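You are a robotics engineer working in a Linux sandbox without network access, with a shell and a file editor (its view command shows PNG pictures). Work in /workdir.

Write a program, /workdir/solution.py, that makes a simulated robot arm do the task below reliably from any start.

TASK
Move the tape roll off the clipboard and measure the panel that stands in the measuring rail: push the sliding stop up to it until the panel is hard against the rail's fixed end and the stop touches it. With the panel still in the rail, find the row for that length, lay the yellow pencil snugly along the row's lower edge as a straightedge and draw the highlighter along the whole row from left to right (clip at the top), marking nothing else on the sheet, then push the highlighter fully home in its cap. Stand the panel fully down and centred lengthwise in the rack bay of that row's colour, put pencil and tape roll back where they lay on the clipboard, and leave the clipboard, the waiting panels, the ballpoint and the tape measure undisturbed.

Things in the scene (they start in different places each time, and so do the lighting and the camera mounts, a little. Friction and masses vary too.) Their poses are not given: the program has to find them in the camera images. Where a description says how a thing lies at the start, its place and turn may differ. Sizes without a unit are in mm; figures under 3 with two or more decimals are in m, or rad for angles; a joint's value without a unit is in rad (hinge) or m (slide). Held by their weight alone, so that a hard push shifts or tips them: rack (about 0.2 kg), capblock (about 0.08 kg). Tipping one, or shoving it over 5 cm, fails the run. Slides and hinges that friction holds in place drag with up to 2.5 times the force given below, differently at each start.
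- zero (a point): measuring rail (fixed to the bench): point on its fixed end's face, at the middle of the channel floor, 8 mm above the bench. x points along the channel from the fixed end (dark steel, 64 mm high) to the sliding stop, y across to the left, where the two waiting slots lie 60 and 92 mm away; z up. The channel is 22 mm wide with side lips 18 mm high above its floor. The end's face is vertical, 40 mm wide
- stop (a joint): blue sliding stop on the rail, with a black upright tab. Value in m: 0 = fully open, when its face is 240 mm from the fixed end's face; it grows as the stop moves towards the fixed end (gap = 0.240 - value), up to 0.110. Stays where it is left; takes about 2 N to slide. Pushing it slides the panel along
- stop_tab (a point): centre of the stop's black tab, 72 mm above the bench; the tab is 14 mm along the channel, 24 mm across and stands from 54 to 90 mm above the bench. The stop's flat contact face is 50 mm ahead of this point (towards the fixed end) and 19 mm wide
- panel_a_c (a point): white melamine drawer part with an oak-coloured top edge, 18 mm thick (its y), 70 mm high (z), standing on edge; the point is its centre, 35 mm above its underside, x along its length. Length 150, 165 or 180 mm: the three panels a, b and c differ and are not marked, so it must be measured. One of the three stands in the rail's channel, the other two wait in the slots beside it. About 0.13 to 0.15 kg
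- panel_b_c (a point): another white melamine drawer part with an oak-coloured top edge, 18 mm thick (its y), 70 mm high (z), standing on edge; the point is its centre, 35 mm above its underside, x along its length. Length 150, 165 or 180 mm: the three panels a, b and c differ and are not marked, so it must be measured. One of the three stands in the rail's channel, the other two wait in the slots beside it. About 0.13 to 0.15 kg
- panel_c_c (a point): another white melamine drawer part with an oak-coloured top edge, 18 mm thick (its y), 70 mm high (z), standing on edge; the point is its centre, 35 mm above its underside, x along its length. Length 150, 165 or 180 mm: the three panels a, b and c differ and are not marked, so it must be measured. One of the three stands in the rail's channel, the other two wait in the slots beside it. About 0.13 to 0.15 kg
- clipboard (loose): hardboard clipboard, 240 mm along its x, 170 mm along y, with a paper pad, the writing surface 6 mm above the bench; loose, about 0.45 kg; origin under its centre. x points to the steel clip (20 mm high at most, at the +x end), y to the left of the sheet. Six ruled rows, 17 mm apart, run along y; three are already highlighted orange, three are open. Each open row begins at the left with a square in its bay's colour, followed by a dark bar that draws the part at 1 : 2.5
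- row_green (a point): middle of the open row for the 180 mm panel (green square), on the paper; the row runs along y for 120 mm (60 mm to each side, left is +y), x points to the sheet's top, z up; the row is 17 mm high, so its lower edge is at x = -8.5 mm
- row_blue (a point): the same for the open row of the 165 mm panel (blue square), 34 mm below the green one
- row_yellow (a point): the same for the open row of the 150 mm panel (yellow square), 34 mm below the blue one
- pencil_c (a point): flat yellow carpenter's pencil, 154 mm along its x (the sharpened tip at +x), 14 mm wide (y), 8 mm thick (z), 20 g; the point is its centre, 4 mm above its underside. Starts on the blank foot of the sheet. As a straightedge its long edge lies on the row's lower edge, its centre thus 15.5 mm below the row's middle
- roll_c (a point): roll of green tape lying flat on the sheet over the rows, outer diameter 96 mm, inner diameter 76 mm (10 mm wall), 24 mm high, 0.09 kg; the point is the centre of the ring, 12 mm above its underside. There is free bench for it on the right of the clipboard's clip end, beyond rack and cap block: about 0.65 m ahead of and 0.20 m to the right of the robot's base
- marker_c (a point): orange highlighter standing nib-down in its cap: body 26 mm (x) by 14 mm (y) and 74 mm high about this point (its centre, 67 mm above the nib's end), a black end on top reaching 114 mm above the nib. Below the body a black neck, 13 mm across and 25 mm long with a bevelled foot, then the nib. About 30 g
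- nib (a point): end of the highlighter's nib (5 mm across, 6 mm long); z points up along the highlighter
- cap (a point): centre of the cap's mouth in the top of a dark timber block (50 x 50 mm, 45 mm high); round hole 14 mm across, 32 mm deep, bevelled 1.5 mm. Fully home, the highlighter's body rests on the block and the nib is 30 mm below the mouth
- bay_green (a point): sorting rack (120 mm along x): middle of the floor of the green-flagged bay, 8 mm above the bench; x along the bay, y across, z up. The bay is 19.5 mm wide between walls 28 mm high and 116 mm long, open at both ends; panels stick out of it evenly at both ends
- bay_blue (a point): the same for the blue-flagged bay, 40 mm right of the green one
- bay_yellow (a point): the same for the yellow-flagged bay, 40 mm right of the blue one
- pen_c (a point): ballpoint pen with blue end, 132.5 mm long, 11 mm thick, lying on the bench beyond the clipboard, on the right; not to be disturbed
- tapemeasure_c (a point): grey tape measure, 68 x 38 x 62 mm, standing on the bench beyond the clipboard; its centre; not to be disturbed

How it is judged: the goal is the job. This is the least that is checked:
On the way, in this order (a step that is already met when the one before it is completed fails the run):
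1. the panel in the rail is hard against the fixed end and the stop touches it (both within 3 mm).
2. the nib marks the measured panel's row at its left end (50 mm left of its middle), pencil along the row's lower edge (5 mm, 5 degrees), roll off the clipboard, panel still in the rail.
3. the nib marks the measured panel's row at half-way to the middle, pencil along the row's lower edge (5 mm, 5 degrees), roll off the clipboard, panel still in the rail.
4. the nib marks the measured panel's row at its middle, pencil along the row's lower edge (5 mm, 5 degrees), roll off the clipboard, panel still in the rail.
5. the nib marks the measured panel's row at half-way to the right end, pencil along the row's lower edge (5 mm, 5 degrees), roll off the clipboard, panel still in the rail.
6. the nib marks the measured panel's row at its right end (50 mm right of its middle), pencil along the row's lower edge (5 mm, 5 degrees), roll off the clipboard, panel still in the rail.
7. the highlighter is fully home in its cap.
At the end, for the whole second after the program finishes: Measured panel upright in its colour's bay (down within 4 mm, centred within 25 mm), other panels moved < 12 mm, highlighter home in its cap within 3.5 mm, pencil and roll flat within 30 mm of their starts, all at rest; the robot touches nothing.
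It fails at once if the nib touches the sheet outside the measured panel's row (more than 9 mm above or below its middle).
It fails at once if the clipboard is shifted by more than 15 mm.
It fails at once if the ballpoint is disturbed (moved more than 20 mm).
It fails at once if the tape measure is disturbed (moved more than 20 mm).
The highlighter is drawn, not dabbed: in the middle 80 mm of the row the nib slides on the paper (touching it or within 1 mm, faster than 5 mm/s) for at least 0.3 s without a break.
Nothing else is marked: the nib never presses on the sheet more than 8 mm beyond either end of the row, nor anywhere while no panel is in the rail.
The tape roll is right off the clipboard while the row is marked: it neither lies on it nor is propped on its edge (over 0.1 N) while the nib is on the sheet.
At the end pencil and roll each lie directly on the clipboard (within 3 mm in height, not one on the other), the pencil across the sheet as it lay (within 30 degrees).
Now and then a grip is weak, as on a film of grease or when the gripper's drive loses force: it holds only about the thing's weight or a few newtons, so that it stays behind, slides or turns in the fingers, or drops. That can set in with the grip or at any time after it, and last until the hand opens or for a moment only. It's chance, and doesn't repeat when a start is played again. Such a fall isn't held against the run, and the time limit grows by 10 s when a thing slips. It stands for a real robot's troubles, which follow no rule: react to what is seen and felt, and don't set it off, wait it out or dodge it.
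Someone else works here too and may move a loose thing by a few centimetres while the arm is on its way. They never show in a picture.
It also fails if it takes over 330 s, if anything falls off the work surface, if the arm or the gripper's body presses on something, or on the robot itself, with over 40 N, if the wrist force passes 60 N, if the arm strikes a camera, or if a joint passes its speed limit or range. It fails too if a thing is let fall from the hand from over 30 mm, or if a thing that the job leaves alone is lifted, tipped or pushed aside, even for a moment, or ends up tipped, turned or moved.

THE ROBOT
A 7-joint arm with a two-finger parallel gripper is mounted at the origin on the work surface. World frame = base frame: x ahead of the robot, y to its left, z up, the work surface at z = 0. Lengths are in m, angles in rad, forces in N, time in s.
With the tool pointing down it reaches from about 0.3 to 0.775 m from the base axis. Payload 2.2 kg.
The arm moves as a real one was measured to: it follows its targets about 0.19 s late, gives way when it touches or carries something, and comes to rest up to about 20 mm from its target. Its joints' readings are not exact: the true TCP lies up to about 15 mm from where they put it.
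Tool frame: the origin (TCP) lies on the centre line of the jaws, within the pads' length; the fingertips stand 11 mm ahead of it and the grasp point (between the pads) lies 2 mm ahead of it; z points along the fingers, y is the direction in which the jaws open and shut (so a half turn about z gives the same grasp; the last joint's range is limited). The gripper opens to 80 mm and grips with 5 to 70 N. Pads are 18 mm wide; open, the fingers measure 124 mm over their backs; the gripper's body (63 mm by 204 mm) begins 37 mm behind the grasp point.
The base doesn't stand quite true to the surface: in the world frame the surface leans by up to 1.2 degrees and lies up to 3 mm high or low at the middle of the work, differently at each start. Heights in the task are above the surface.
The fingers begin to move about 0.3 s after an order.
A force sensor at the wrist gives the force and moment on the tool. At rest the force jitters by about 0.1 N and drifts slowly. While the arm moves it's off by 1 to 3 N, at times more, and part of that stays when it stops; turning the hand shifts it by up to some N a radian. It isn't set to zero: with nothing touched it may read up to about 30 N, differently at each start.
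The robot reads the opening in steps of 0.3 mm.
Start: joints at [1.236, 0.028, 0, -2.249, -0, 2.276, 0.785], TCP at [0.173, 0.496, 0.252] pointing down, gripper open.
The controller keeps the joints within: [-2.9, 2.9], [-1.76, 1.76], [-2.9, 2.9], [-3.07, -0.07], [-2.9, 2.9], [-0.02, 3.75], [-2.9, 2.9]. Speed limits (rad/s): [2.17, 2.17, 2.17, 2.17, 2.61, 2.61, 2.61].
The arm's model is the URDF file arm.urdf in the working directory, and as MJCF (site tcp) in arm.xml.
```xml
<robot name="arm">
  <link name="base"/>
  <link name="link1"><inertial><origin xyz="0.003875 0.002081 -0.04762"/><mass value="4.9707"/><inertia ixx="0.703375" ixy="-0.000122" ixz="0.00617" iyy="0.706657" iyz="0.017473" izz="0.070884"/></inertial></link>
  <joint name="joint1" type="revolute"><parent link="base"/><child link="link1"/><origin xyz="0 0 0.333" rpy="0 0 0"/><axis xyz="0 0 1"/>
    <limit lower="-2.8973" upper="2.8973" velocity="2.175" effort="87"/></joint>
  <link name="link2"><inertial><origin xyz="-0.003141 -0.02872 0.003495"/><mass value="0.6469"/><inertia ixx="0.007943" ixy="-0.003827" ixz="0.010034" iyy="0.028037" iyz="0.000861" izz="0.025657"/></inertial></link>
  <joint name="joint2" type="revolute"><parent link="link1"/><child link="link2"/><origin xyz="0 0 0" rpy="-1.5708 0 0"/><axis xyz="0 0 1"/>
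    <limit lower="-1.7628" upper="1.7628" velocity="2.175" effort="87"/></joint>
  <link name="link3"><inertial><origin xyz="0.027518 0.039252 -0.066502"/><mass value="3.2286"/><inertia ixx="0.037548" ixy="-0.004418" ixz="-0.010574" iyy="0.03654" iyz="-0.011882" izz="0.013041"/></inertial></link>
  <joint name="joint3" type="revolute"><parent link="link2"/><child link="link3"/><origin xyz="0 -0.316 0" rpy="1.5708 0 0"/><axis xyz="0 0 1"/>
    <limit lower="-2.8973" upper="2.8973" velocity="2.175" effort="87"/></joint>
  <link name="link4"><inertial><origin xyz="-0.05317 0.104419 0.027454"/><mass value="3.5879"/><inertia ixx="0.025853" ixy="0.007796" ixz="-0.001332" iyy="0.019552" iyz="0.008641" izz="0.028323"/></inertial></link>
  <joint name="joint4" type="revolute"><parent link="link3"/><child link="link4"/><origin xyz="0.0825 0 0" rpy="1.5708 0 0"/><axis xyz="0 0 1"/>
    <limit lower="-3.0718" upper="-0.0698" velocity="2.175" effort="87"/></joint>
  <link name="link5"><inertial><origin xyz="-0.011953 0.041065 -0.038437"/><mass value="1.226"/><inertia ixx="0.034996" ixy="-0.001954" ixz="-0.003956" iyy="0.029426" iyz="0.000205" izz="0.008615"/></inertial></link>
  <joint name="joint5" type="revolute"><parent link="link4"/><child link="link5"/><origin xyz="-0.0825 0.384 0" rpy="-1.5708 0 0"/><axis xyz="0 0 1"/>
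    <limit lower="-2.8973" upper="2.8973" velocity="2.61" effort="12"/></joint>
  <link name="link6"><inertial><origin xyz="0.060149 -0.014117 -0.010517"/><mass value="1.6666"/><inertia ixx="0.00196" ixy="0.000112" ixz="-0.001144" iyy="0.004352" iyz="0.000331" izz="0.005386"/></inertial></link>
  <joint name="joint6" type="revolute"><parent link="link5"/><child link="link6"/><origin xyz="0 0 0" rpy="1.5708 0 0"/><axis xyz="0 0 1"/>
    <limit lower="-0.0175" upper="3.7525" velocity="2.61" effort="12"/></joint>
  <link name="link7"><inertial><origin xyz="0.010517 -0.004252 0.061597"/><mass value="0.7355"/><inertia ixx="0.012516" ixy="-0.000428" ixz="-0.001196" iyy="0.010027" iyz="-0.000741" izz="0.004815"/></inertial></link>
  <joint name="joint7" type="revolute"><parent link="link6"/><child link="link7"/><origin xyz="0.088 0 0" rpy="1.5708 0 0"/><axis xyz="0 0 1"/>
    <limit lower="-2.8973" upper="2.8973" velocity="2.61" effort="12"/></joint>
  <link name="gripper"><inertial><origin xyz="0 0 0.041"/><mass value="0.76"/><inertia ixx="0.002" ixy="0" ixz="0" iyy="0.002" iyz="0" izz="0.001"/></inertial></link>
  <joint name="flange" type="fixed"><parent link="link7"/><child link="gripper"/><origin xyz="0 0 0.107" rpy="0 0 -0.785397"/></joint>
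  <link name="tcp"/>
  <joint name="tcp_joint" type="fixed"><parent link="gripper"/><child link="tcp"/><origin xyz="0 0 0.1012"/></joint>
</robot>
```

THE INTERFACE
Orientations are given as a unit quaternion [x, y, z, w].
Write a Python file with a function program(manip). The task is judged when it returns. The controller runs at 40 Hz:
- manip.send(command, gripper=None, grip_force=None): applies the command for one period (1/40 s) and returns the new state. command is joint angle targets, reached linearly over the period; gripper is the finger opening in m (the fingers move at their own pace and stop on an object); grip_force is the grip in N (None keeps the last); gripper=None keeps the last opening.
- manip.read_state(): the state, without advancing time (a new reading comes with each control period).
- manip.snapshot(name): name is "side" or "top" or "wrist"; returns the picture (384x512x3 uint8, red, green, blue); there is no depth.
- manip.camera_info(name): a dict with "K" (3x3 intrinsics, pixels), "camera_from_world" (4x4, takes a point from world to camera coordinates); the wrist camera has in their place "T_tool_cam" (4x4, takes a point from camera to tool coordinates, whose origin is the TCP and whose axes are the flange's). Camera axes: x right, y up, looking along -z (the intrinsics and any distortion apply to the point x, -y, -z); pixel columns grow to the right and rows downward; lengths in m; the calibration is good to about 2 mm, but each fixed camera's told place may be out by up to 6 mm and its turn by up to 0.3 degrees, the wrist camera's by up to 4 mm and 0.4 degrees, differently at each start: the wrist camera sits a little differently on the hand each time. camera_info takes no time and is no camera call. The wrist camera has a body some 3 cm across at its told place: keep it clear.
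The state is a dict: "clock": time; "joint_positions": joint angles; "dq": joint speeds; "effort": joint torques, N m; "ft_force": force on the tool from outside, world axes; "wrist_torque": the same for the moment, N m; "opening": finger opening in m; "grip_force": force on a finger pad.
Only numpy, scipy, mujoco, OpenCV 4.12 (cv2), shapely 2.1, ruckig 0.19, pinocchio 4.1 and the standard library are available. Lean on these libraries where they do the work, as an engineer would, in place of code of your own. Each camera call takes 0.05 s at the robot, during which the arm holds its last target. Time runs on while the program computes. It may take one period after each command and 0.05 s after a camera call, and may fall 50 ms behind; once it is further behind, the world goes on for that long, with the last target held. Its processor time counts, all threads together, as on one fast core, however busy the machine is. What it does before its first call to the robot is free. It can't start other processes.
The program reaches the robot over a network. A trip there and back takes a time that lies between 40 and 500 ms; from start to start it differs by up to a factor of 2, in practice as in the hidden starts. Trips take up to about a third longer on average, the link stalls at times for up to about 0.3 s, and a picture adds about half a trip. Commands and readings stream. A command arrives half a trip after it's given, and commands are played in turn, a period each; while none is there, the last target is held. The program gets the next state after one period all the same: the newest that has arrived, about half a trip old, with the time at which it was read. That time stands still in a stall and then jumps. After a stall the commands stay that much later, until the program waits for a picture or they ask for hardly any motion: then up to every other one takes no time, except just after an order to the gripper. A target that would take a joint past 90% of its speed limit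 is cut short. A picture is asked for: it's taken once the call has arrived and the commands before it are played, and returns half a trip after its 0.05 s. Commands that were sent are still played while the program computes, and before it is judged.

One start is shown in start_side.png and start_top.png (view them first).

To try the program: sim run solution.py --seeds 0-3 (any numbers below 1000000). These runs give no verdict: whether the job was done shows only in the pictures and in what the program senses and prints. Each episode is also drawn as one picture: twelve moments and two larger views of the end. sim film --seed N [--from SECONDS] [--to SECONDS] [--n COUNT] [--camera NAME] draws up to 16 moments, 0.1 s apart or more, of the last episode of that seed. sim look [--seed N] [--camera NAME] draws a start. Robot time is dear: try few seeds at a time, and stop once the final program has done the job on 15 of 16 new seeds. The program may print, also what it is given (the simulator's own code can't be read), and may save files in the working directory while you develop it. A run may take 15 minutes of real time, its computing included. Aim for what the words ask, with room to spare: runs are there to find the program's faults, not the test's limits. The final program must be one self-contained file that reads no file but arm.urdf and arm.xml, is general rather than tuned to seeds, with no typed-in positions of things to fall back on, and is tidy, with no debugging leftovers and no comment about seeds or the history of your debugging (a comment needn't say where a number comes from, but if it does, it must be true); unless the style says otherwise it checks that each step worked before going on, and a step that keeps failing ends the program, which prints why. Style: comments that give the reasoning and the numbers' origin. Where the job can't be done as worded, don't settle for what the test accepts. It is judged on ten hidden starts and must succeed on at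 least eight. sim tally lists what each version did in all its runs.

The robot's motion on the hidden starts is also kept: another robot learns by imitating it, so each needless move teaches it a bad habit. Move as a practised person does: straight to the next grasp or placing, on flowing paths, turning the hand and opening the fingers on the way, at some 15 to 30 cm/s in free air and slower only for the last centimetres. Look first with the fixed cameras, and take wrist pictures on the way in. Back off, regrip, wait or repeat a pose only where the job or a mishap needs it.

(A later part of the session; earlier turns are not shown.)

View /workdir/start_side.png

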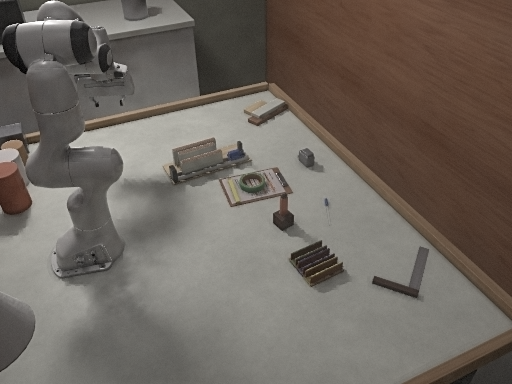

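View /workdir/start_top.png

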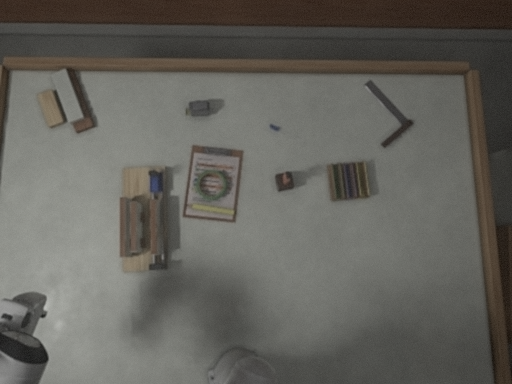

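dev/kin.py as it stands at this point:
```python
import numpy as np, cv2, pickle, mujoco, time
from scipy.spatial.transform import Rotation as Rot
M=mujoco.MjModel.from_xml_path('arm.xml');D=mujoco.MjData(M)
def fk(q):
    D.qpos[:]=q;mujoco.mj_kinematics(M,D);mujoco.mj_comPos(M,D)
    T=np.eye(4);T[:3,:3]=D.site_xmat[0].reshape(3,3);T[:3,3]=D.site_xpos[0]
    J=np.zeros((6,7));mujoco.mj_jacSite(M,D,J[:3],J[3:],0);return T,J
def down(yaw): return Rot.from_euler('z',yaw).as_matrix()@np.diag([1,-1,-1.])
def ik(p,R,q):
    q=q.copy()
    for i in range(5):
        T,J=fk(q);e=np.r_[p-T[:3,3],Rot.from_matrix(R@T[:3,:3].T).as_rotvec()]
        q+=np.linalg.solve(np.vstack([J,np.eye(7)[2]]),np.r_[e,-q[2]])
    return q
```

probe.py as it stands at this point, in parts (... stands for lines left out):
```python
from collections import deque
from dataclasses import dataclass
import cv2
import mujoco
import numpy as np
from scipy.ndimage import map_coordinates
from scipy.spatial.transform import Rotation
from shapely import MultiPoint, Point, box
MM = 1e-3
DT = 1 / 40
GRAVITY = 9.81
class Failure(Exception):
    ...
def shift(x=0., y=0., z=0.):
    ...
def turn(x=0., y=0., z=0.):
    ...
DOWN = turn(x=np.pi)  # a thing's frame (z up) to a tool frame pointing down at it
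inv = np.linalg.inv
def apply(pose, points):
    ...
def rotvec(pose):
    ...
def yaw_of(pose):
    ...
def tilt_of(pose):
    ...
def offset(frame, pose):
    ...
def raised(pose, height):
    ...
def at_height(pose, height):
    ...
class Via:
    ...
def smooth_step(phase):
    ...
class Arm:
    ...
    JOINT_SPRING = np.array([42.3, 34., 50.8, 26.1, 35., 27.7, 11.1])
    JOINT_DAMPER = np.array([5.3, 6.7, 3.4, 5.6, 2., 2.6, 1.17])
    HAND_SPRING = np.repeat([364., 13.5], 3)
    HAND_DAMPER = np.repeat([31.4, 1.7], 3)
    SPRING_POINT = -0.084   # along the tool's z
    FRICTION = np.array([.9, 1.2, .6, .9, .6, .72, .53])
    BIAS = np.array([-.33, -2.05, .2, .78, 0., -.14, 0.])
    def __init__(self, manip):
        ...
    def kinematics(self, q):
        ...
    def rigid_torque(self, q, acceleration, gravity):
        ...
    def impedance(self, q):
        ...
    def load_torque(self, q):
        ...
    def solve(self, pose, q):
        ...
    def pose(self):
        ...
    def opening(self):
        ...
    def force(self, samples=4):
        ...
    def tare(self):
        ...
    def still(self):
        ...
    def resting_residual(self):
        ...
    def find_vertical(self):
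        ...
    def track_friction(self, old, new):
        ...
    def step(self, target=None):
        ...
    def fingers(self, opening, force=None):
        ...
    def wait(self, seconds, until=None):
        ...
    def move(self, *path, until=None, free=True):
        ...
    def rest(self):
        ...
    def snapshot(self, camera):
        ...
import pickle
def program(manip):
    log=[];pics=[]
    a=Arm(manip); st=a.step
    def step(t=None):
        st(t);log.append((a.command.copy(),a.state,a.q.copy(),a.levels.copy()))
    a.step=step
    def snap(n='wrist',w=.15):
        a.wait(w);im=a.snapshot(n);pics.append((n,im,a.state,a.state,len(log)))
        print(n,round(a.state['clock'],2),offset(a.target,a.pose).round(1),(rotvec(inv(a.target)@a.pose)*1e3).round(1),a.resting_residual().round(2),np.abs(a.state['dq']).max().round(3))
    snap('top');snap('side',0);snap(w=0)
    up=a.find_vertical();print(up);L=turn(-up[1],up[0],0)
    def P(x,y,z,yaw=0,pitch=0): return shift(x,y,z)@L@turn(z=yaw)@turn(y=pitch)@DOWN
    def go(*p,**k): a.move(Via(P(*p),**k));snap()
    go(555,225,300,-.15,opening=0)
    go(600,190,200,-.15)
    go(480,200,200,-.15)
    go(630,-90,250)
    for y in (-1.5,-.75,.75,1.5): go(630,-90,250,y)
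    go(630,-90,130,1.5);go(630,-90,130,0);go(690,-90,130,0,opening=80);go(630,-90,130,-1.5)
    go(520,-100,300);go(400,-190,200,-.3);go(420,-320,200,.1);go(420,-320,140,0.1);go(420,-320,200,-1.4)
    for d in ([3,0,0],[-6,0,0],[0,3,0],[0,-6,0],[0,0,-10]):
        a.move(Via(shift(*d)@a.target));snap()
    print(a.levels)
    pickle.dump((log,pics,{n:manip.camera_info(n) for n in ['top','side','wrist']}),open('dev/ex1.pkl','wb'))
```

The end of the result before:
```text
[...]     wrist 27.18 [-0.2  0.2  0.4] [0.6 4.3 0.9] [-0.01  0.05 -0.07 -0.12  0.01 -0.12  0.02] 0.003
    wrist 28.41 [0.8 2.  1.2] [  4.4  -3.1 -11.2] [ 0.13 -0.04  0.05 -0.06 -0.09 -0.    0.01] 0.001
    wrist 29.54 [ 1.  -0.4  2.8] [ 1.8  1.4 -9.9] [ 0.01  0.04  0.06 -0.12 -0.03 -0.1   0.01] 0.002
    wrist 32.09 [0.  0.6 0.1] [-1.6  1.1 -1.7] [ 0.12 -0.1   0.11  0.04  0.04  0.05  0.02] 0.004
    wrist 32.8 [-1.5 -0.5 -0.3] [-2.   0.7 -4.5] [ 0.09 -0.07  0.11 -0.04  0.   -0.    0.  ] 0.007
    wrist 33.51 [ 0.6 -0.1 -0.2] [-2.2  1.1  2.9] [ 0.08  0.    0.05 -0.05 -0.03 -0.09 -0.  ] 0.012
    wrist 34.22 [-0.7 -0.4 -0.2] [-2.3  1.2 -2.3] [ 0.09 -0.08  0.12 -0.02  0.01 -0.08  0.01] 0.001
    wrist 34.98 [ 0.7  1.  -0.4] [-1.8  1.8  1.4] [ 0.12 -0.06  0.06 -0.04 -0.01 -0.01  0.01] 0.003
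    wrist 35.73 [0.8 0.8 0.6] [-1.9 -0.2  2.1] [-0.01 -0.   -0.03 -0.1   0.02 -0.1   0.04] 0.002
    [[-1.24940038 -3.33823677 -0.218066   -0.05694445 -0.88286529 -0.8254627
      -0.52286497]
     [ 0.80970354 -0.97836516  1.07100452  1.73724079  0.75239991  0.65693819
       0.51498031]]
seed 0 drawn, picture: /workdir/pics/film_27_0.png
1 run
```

```bash
cd /workdir; cat > dev/b.py <<'E'
exec(open('dev/a.py').read().split('log,pics')[0])
log,pics,ci=pickle.load(open('dev/ex1.pkl','rb'))
t=np.array([l[1]['clock'] for l in log]);Q=np.array([l[1]['joint_positions'] for l in log]);Qd=np.array([l[2] for l in log]);Lv=np.array([l[3] for l in log])
P=np.array([fk(q)[0][:3,3] for q in Q]);Pd=np.array([fk(q)[0][:3,3] for q in Qd])
e=[]
for i in range(len(t)):
    k=np.arange(max(0,i-25),i+.01,.1);X=np.array([np.interp(k,np.arange(len(t)),Pd[:,j]) for j in range(3)]).T
    e.append(P[i]-X[np.linalg.norm(X-P[i],axis=1).argmin()])
plot([('path err',t,np.array(e)*1e3),('P',t,P),('lo',t,Lv[:,0]-Lv[0,0]),('hi',t,Lv[:,1]-Lv[0,1]),('q35',t,np.c_[Q[:,[2,4]],Qd[:,4]]),('dq',t,np.clip([l[1]['dq'] for l in log],-.1,.1))])
ims=[p[1][...,::-1] for p in pics[3:19]]
cv2.imwrite('dev/v2.png',np.vstack([np.hstack(ims[i*4:i*4+4]) for i in range(4)]))
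E
python3 dev/b.py
```

View /workdir/dev/v.png

View /workdir/dev/v2.png

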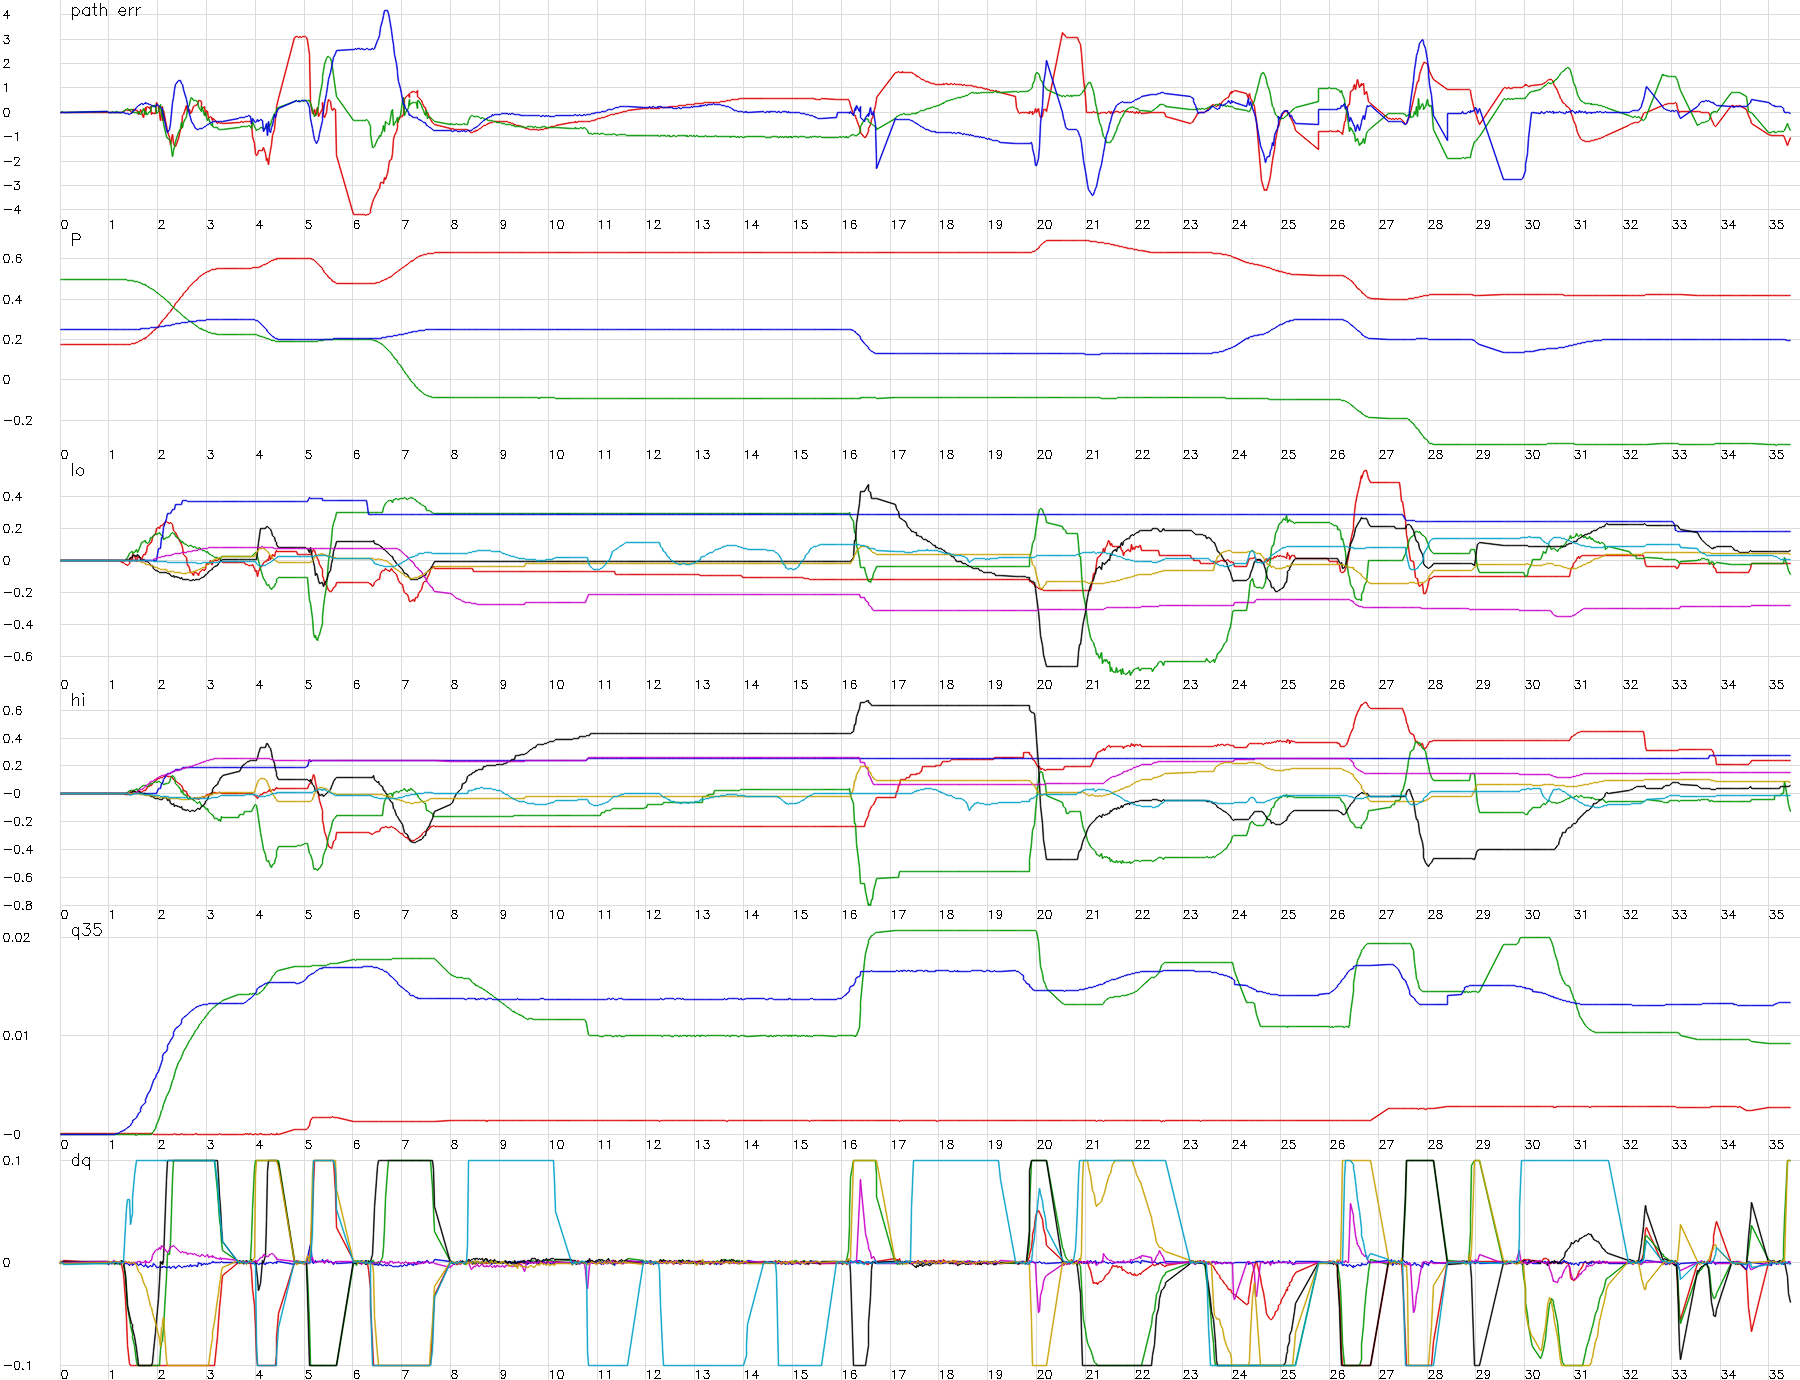

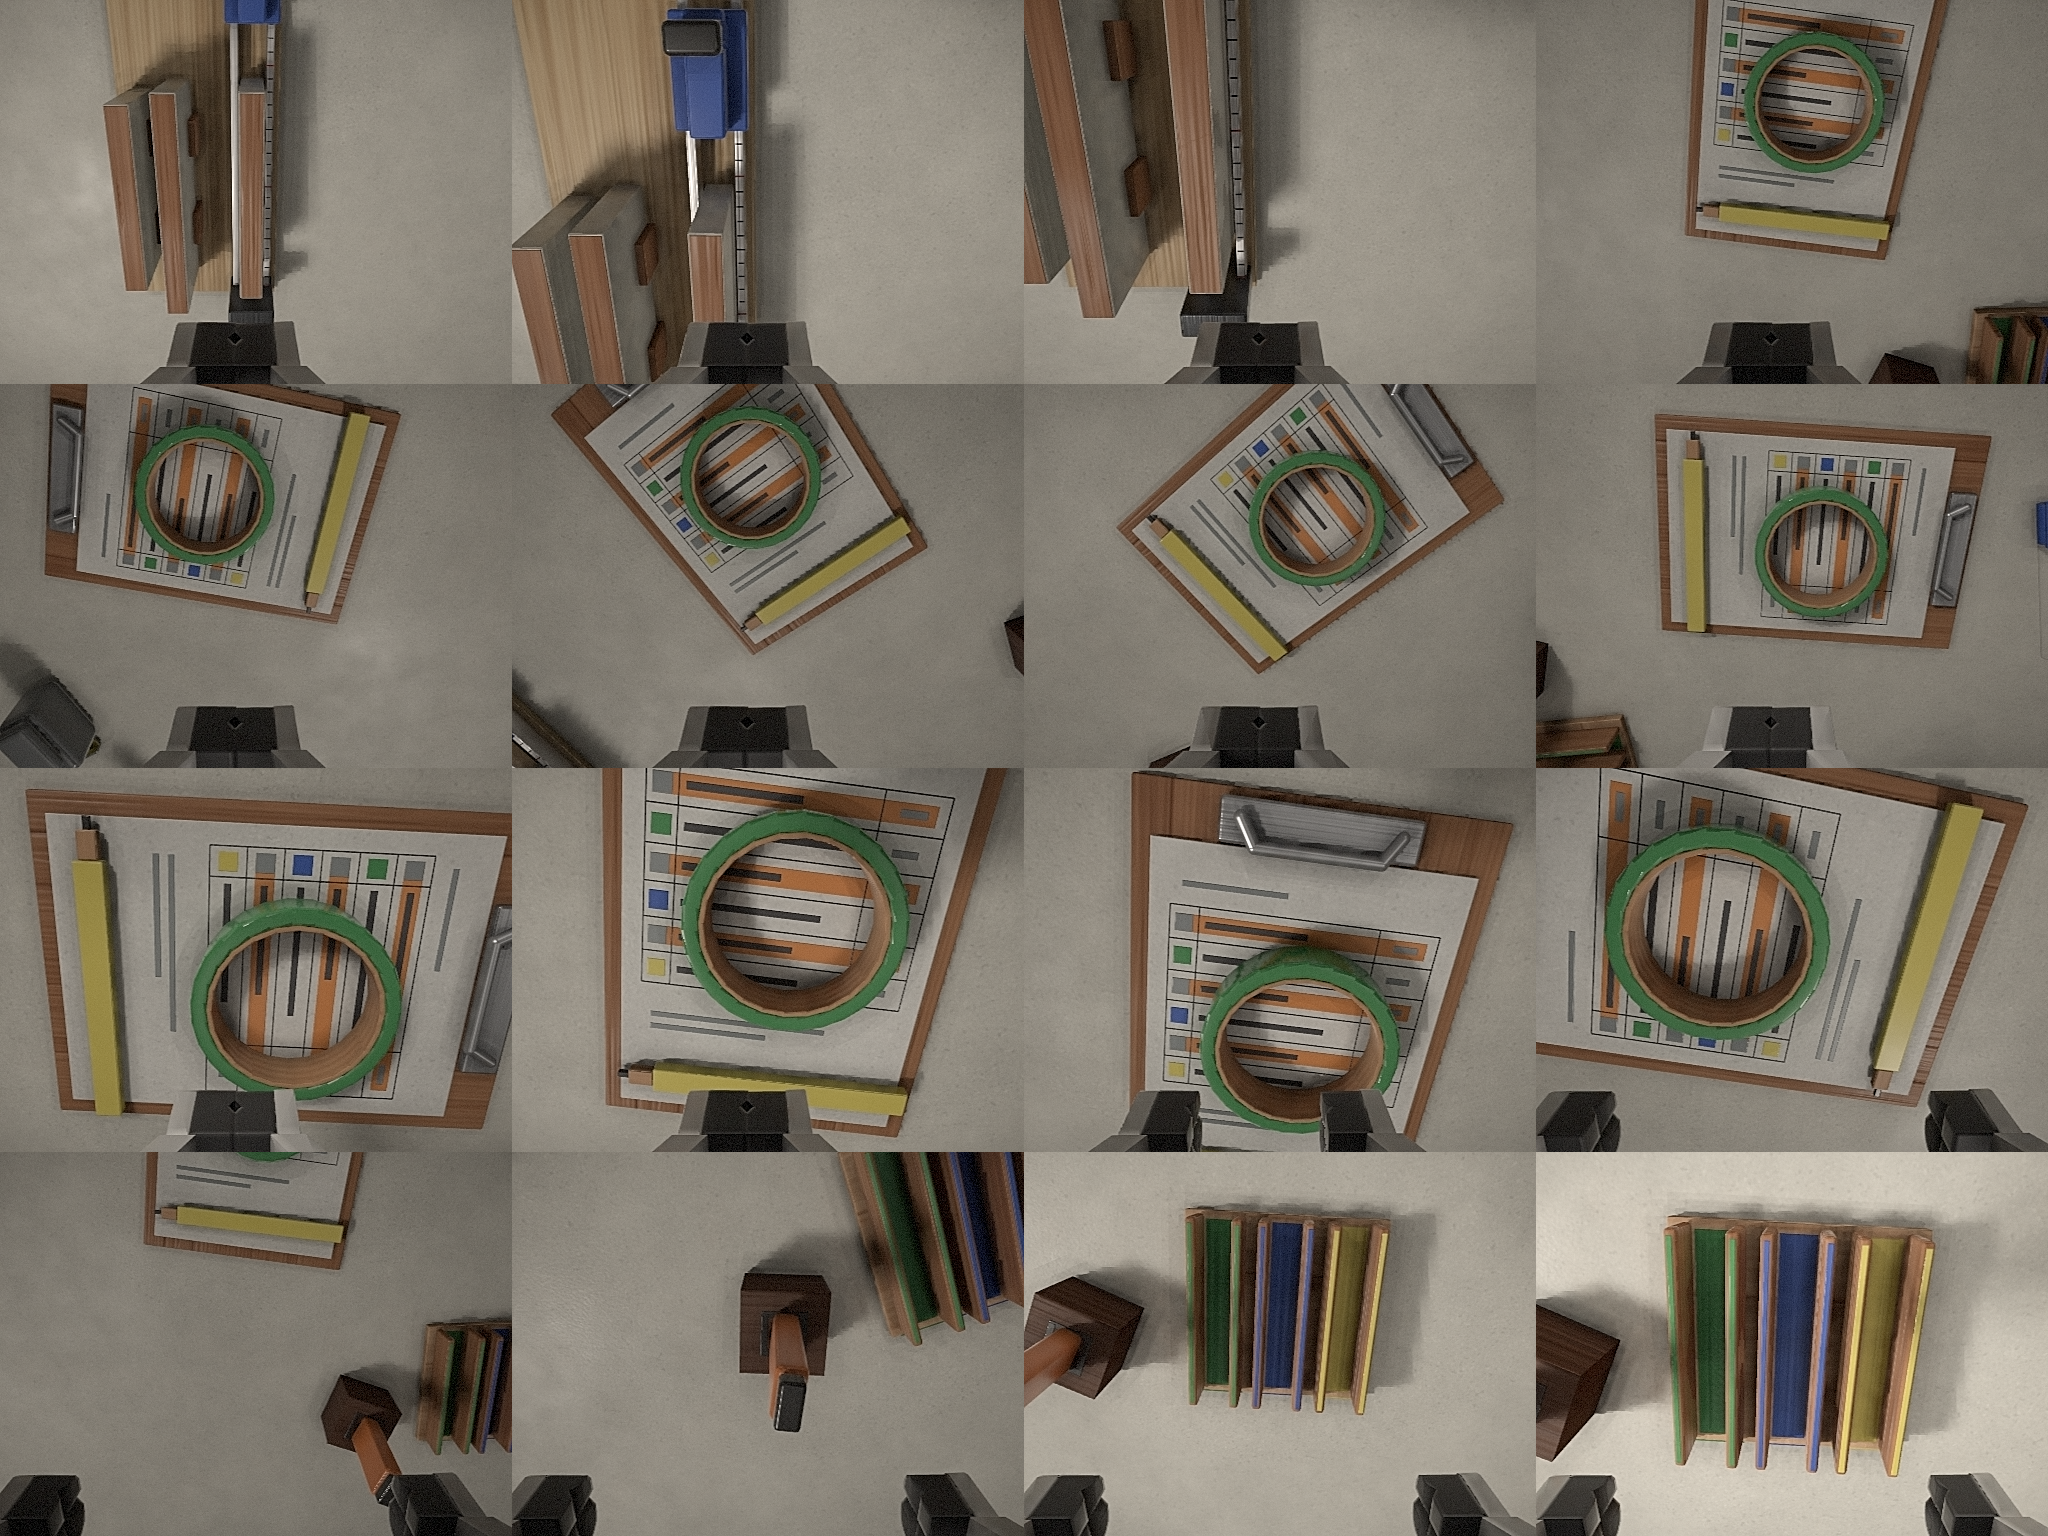

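```bash
cd /workdir; cat > src/30_vision.py <<'E'

# ---------------------------------------------------------------- vision

BENCH = (135, 133, 126)


def block(x, y, z, top, side=None, yaw=0., sharp=True):
    """One coloured box of a model, from its extents in mm (turned by `yaw` about the model's z).

    Boxes that are not `sharp` are only approximate: they hide things, but their edges are not fitted.
    """
    low, high = np.array([x, y, z]).T * MM
    return np.r_[low, high, yaw, sharp, top, top if side is None else side]


class Thing:
    """A model made of boxes, and its pose in the base frame as the joint readings give it."""

    def __init__(self, name, blocks, pose=None):
        self.name = name
        self.pose = np.eye(4) if pose is None else pose
        self.blocks = blocks
        rows = np.array(blocks)
        self.low, self.high, self.sharp = rows[:, :3], rows[:, 3:6], rows[:, 7] > 0
        self.top, self.side = rows[:, 8:11], rows[:, 11:14]
        self.axes = Rotation.from_euler("z", rows[:, 6:7]).as_matrix()
        bits = (np.arange(8)[:, None] >> np.arange(3)) & 1
        corners = np.where(bits, self.high[:, None], self.low[:, None])
        self.corners = corners @ self.axes.transpose(0, 2, 1)

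    def at(self, pose):
        return Thing(self.name, self.blocks, pose)

    def points(self):
        return apply(self.pose, self.corners.reshape(-1, 3))

    def footprint(self):
        """Outline on the bench, in mm."""
        return MultiPoint(self.points()[:, :2] / MM).convex_hull

    def edge_samples(self, spacing):
        """Points along the sharp boxes' edges, and the edges' directions there."""
        points, directions = [], []
        pairs = [(i, i + bit) for bit in (1, 2, 4) for i in range(8) if not i & bit]
        for corners in self.corners[self.sharp]:
            is_print = corners[4, 2] - corners[0, 2] < 0.5 * MM
            for i, j in pairs:
                length = np.linalg.norm(corners[j] - corners[i])
                if length > 4 * MM and not (is_print and i < 4):
                    count = max(2, round(length / spacing))
                    along = (np.arange(count)[:, None] + 1) / (count + 1)
                    points.append(corners[i] + along * (corners[j] - corners[i]))
                    directions.append(np.tile((corners[j] - corners[i]) / length, (count, 1)))
        return np.vstack(points), np.vstack(directions)

    def hit(self, origin, rays):
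        """Depth and colour where rays first meet the model (depth inf for a miss)."""
        start = apply(inv(self.pose), origin) @ self.axes
        rays = (rays @ self.pose[:3, :3]) @ self.axes + 1e-12
        first, second = (self.low - start)[:, None] / rays, (self.high - start)[:, None] / rays
        near, far = np.minimum(first, second), np.maximum(first, second)
        enter = np.maximum(np.maximum(near[..., 0], near[..., 1]), near[..., 2])
        leave = np.minimum(np.minimum(far[..., 0], far[..., 1]), far[..., 2])
        depth = np.where((enter < leave) & (enter > 0), enter, np.inf)
        which, each = depth.argmin(0), np.arange(rays.shape[1])
        on_top = near[which, each, 2] == enter[which, each]
        return depth[which, each], np.where(on_top[:, None], self.top[which], self.side[which])


class View:
    """A picture with its camera (x right, y down, z ahead); `blind` marks pixels to be ignored."""

    def __init__(self, image, intrinsics, pose, blind=None):
        self.image = np.asarray(image, np.float32)
        self.intrinsics, self.pose = intrinsics, pose
        self.blind = np.zeros(image.shape[:2], bool) if blind is None else blind
        self.origin = pose[:3, 3]

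    def project(self, points):
        pixels = apply(inv(self.pose), points) @ self.intrinsics.T
        return pixels[:, :2] / np.maximum(pixels[:, 2:], 1e-3)

    def rays(self, pixels):
        return np.c_[pixels, np.ones(len(pixels))] @ (self.pose[:3, :3] @ inv(self.intrinsics)).T

    def sees(self, pixels, margin=3):
        inside = np.all((pixels >= margin) & (pixels < np.array(self.blind.shape[::-1]) - margin), 1)
        column, row = np.where(inside[:, None], pixels, 0).astype(int).T
        return inside & ~self.blind[row, column]

    def render(self, things, pixels):
        """Depth and colour that the models predict at `pixels`; bare bench has depth inf."""
        rays = self.rays(pixels)
        depth, colour = np.full(len(rays), np.inf), np.tile(np.array(BENCH, float), (len(rays), 1))
        for thing in things:
            its_depth, its_colour = thing.hit(self.origin, rays)
            nearer = its_depth < depth
            depth[nearer], colour[nearer] = its_depth[nearer], its_colour[nearer]
        return depth, colour

    def visible_edges(self, thing, others):
        """Edge samples that show, with the colour change to look for across each."""
        distance = np.linalg.norm(thing.pose[:3, 3] - self.origin)
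        points, directions = thing.edge_samples(max(2 * MM, distance / 70))
        placed = apply(thing.pose, points)
        pixels = self.project(placed)
        along = self.project(apply(thing.pose, points + directions * MM)) - pixels
        along /= np.linalg.norm(along, axis=1, keepdims=True) + 1e-9
        keep = self.sees(pixels)
        points, placed, pixels, along = points[keep], placed[keep], pixels[keep], along[keep]
        normals = along[:, ::-1] * [1, -1]
        steps = np.array([-0.05, 0.05, -1.2, 1.2])[:, None, None]
        depth, colour = self.render([thing, *others], (pixels + steps * normals).reshape(-1, 2))
        depth, colour = depth.reshape(4, -1), colour.reshape(4, -1, 3)
        shows = np.abs(depth[:2] - apply(inv(self.pose), placed)[:, 2]).min(0) < 1.5 * MM
        # Two edges within a pixel of each other cannot be told apart.
        alone = np.abs(colour[:2] - colour[2:]).max((0, 2)) < 40
        # Shading and shadows change brightness, so a change of hue counts for more.
        change, grey = colour[1] - colour[0], colour[1] + colour[0]
        grey /= np.linalg.norm(grey, axis=1, keepdims=True)
        change -= 0.7 * grey * np.sum(change * grey, 1, keepdims=True)
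        contrast = np.linalg.norm(change, axis=1)
        keep = shows & alone & (contrast > 15)
        return points[keep], normals[keep], change[keep] / contrast[keep, None], contrast[keep]

    def find_edges(self, pixels, normals, change, reach):
        """Distance in pixels along each normal to the best matching edge, and its strength."""
        steps = np.arange(-reach - 1.5, reach + 1.6, 0.5)
        profile = 0
        for aside in (-1.5, 0, 1.5):
            grid = (pixels + aside * normals[:, ::-1] * [1, -1])[:, None] + steps[:, None] * normals[:, None]
            colours = cv2.remap(self.image, grid.astype(np.float32), None, cv2.INTER_LINEAR,
                                borderMode=cv2.BORDER_REPLICATE)
            profile = profile + np.einsum("nkc,nc->nk", colours, change) / 3
        slope = (profile[:, 4:] + profile[:, 3:-1] - profile[:, 1:-3] - profile[:, :-4]) / 2
        steps = steps[2:-2]
        best = 1 + (slope * np.exp(-0.5 * (steps / reach) ** 2))[:, 1:-1].argmax(1)
        before, peak, after = (slope[np.arange(len(best)), best + k] for k in (-1, 0, 1))
        fraction = np.clip(0.5 * (before - after) / np.minimum(before - 2 * peak + after, -1e-6), -1, 1)
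        return steps[best] + 0.5 * fraction, peak

    def fit(self, thing, freedom, others=(), reaches=(6, 4, 2.5, 2)):
        """Refine `thing.pose` on the picture's edges; returns the share of its edges that were found.

        `freedom` is the pose's prior standard deviation: x, y, z in mm, turns about them in degrees.
        """
        scale = np.r_[np.array(freedom[:3]) * MM, np.radians(freedom[3:])]
        prior, x = thing.pose, np.zeros(6)

        def posed(x):
            return prior @ shift(*(x * scale)[:3] / MM) @ turn(*(x * scale)[3:])

        for reach in reaches:
            points, normals, change, contrast = self.visible_edges(thing, others)
            if len(points) < 8:
                return 0.
            pixels = self.project(apply(thing.pose, points))
            distance, strength = self.find_edges(pixels, normals, change, reach)
            found = np.sum(pixels * normals, 1) + distance
            trust = np.clip(strength / contrast * 2.5 - 0.25, 0, 1)

            def residual(x):
                return np.sum(self.project(apply(posed(x), points)) * normals, 1) - found

            slopes = np.array([residual(x + 1e-3 * e) - residual(x) for e in np.eye(6)]).T / 1e-3
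            for width in (reach, reach / 2, reach / 4, reach / 4):
                errors = residual(x)
                # Neighbouring samples err together, so each counts as a 1.5 pixel measurement.
                weights = trust / (1 + (errors / width) ** 2) / 1.5 ** 2
                x = x - np.linalg.solve(slopes.T * weights @ slopes + np.eye(6),
                                        slopes.T @ (weights * errors) + x)
            thing.pose = posed(x)
        return np.mean((trust > 0.3) & (np.abs(residual(x)) < 1.2))

E
cat > dev/h.py <<'E'
import glob,pickle,sys,time
exec(''.join(open(f).read() for f in sorted(glob.glob('src/*.py'))))
import kin
np.set_printoptions(precision=2,suppress=True,linewidth=170)
def wview(p,ci,d=(2.5,0,0)):
    i=ci['wrist'];return View(p[1],i['K'],kin.fk(p[3]['joint_positions'])[0]@shift(*d)@i['T_tool_cam']@DOWN)
def show(v,things,f=2,others=()):
    im=cv2.resize(np.clip(v.image[...,::-1]*1.25,0,255).astype(np.uint8),None,fx=f,fy=f,interpolation=cv2.INTER_CUBIC)
    for t in things:
        p=v.visible_edges(t,[o for o in [*things,*others] if o is not t])[0]
        for u in v.project(apply(t.pose,p)): cv2.circle(im,tuple(np.round(((u+.5)*f-.5)*8).astype(int)),8,(255,255,0),-1,cv2.LINE_AA,3)
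    return im
def rect(v,pose,xr,yr,z,s=5):
    X,Y=np.meshgrid(np.arange(xr[1],xr[0],-1/s),np.arange(yr[1],yr[0],-1/s),indexing='ij')
    uv=v.project(apply(pose,np.c_[X.ravel(),Y.ravel(),X.ravel()*0+z]*MM)).reshape(*X.shape,2).astype(np.float32)
    im=np.clip(cv2.remap(v.image,uv,None,cv2.INTER_CUBIC)[...,::-1]*1.2,0,255).astype(np.uint8).copy()
    for x in range(-400,400,10):
        for y in range(-400,400,10):
            cv2.circle(im,(int((yr[1]-y)*s),int((xr[1]-x)*s)),1,(255,255,0),-1)
        cv2.putText(im,str(x),(0,int((xr[1]-x)*s)+4),0,.4,(255,255,255));cv2.putText(im,str(x),(int((yr[1]-x)*s)-10,12),0,.4,(255,255,255))
    return im
def pp(T):return np.r_[T[:3,3]/MM,np.degrees(Rotation.from_matrix(T[:3,:3]).as_euler('xyz'))]
def hs(ims):
    h=max(i.shape[0] for i in ims);return np.hstack([np.pad(i,((0,h-i.shape[0]),(0,0),(0,0))) for i in ims])
def vs(ims):
    h=max(i.shape[1] for i in ims);return np.vstack([np.pad(i,((0,0),(0,h-i.shape[1]),(0,0))) for i in ims])
E
cat > dev/d.py <<'E'
from h import *
log,pics,ci=pickle.load(open('dev/ex1.pkl','rb'))
BR=(125,78,55);PA=(150,148,145)
c=Thing('c',[block((-120,120),(-85,85),(0,3),BR)],shift(648,-91,0)@turn(z=-.07))
ims=[]
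for k in (7,8,9,10,11):
    v=wview(pics[k],ci);print(v.fit(c,[20,20,10,2,2,5],reaches=(25,15,10,6,4,2,2)),pp(c.pose))
    if k in(7,10):ims.append(rect(v,c.pose,(-130,130),(-95,95),6))
cv2.imwrite('dev/v.png',hs(ims))
E
python3 dev/d.py
```

View /workdir/dev/v.png

```text
0.6118421052631579 [646.57 -85.7  -28.11  -2.93   0.69  -6.43]
0.7338709677419355 [641.68 -87.23 -29.02  -3.16   1.64  -6.14]
0.7196969696969697 [640.19 -99.94 -28.31  -1.02   1.73  -7.15]
0.65 [ 646.14 -103.25  -22.82   -0.37    1.66   -7.38]
0.6510638297872341 [653.16 -99.49  -5.05  -1.13   7.66  -6.92]
```

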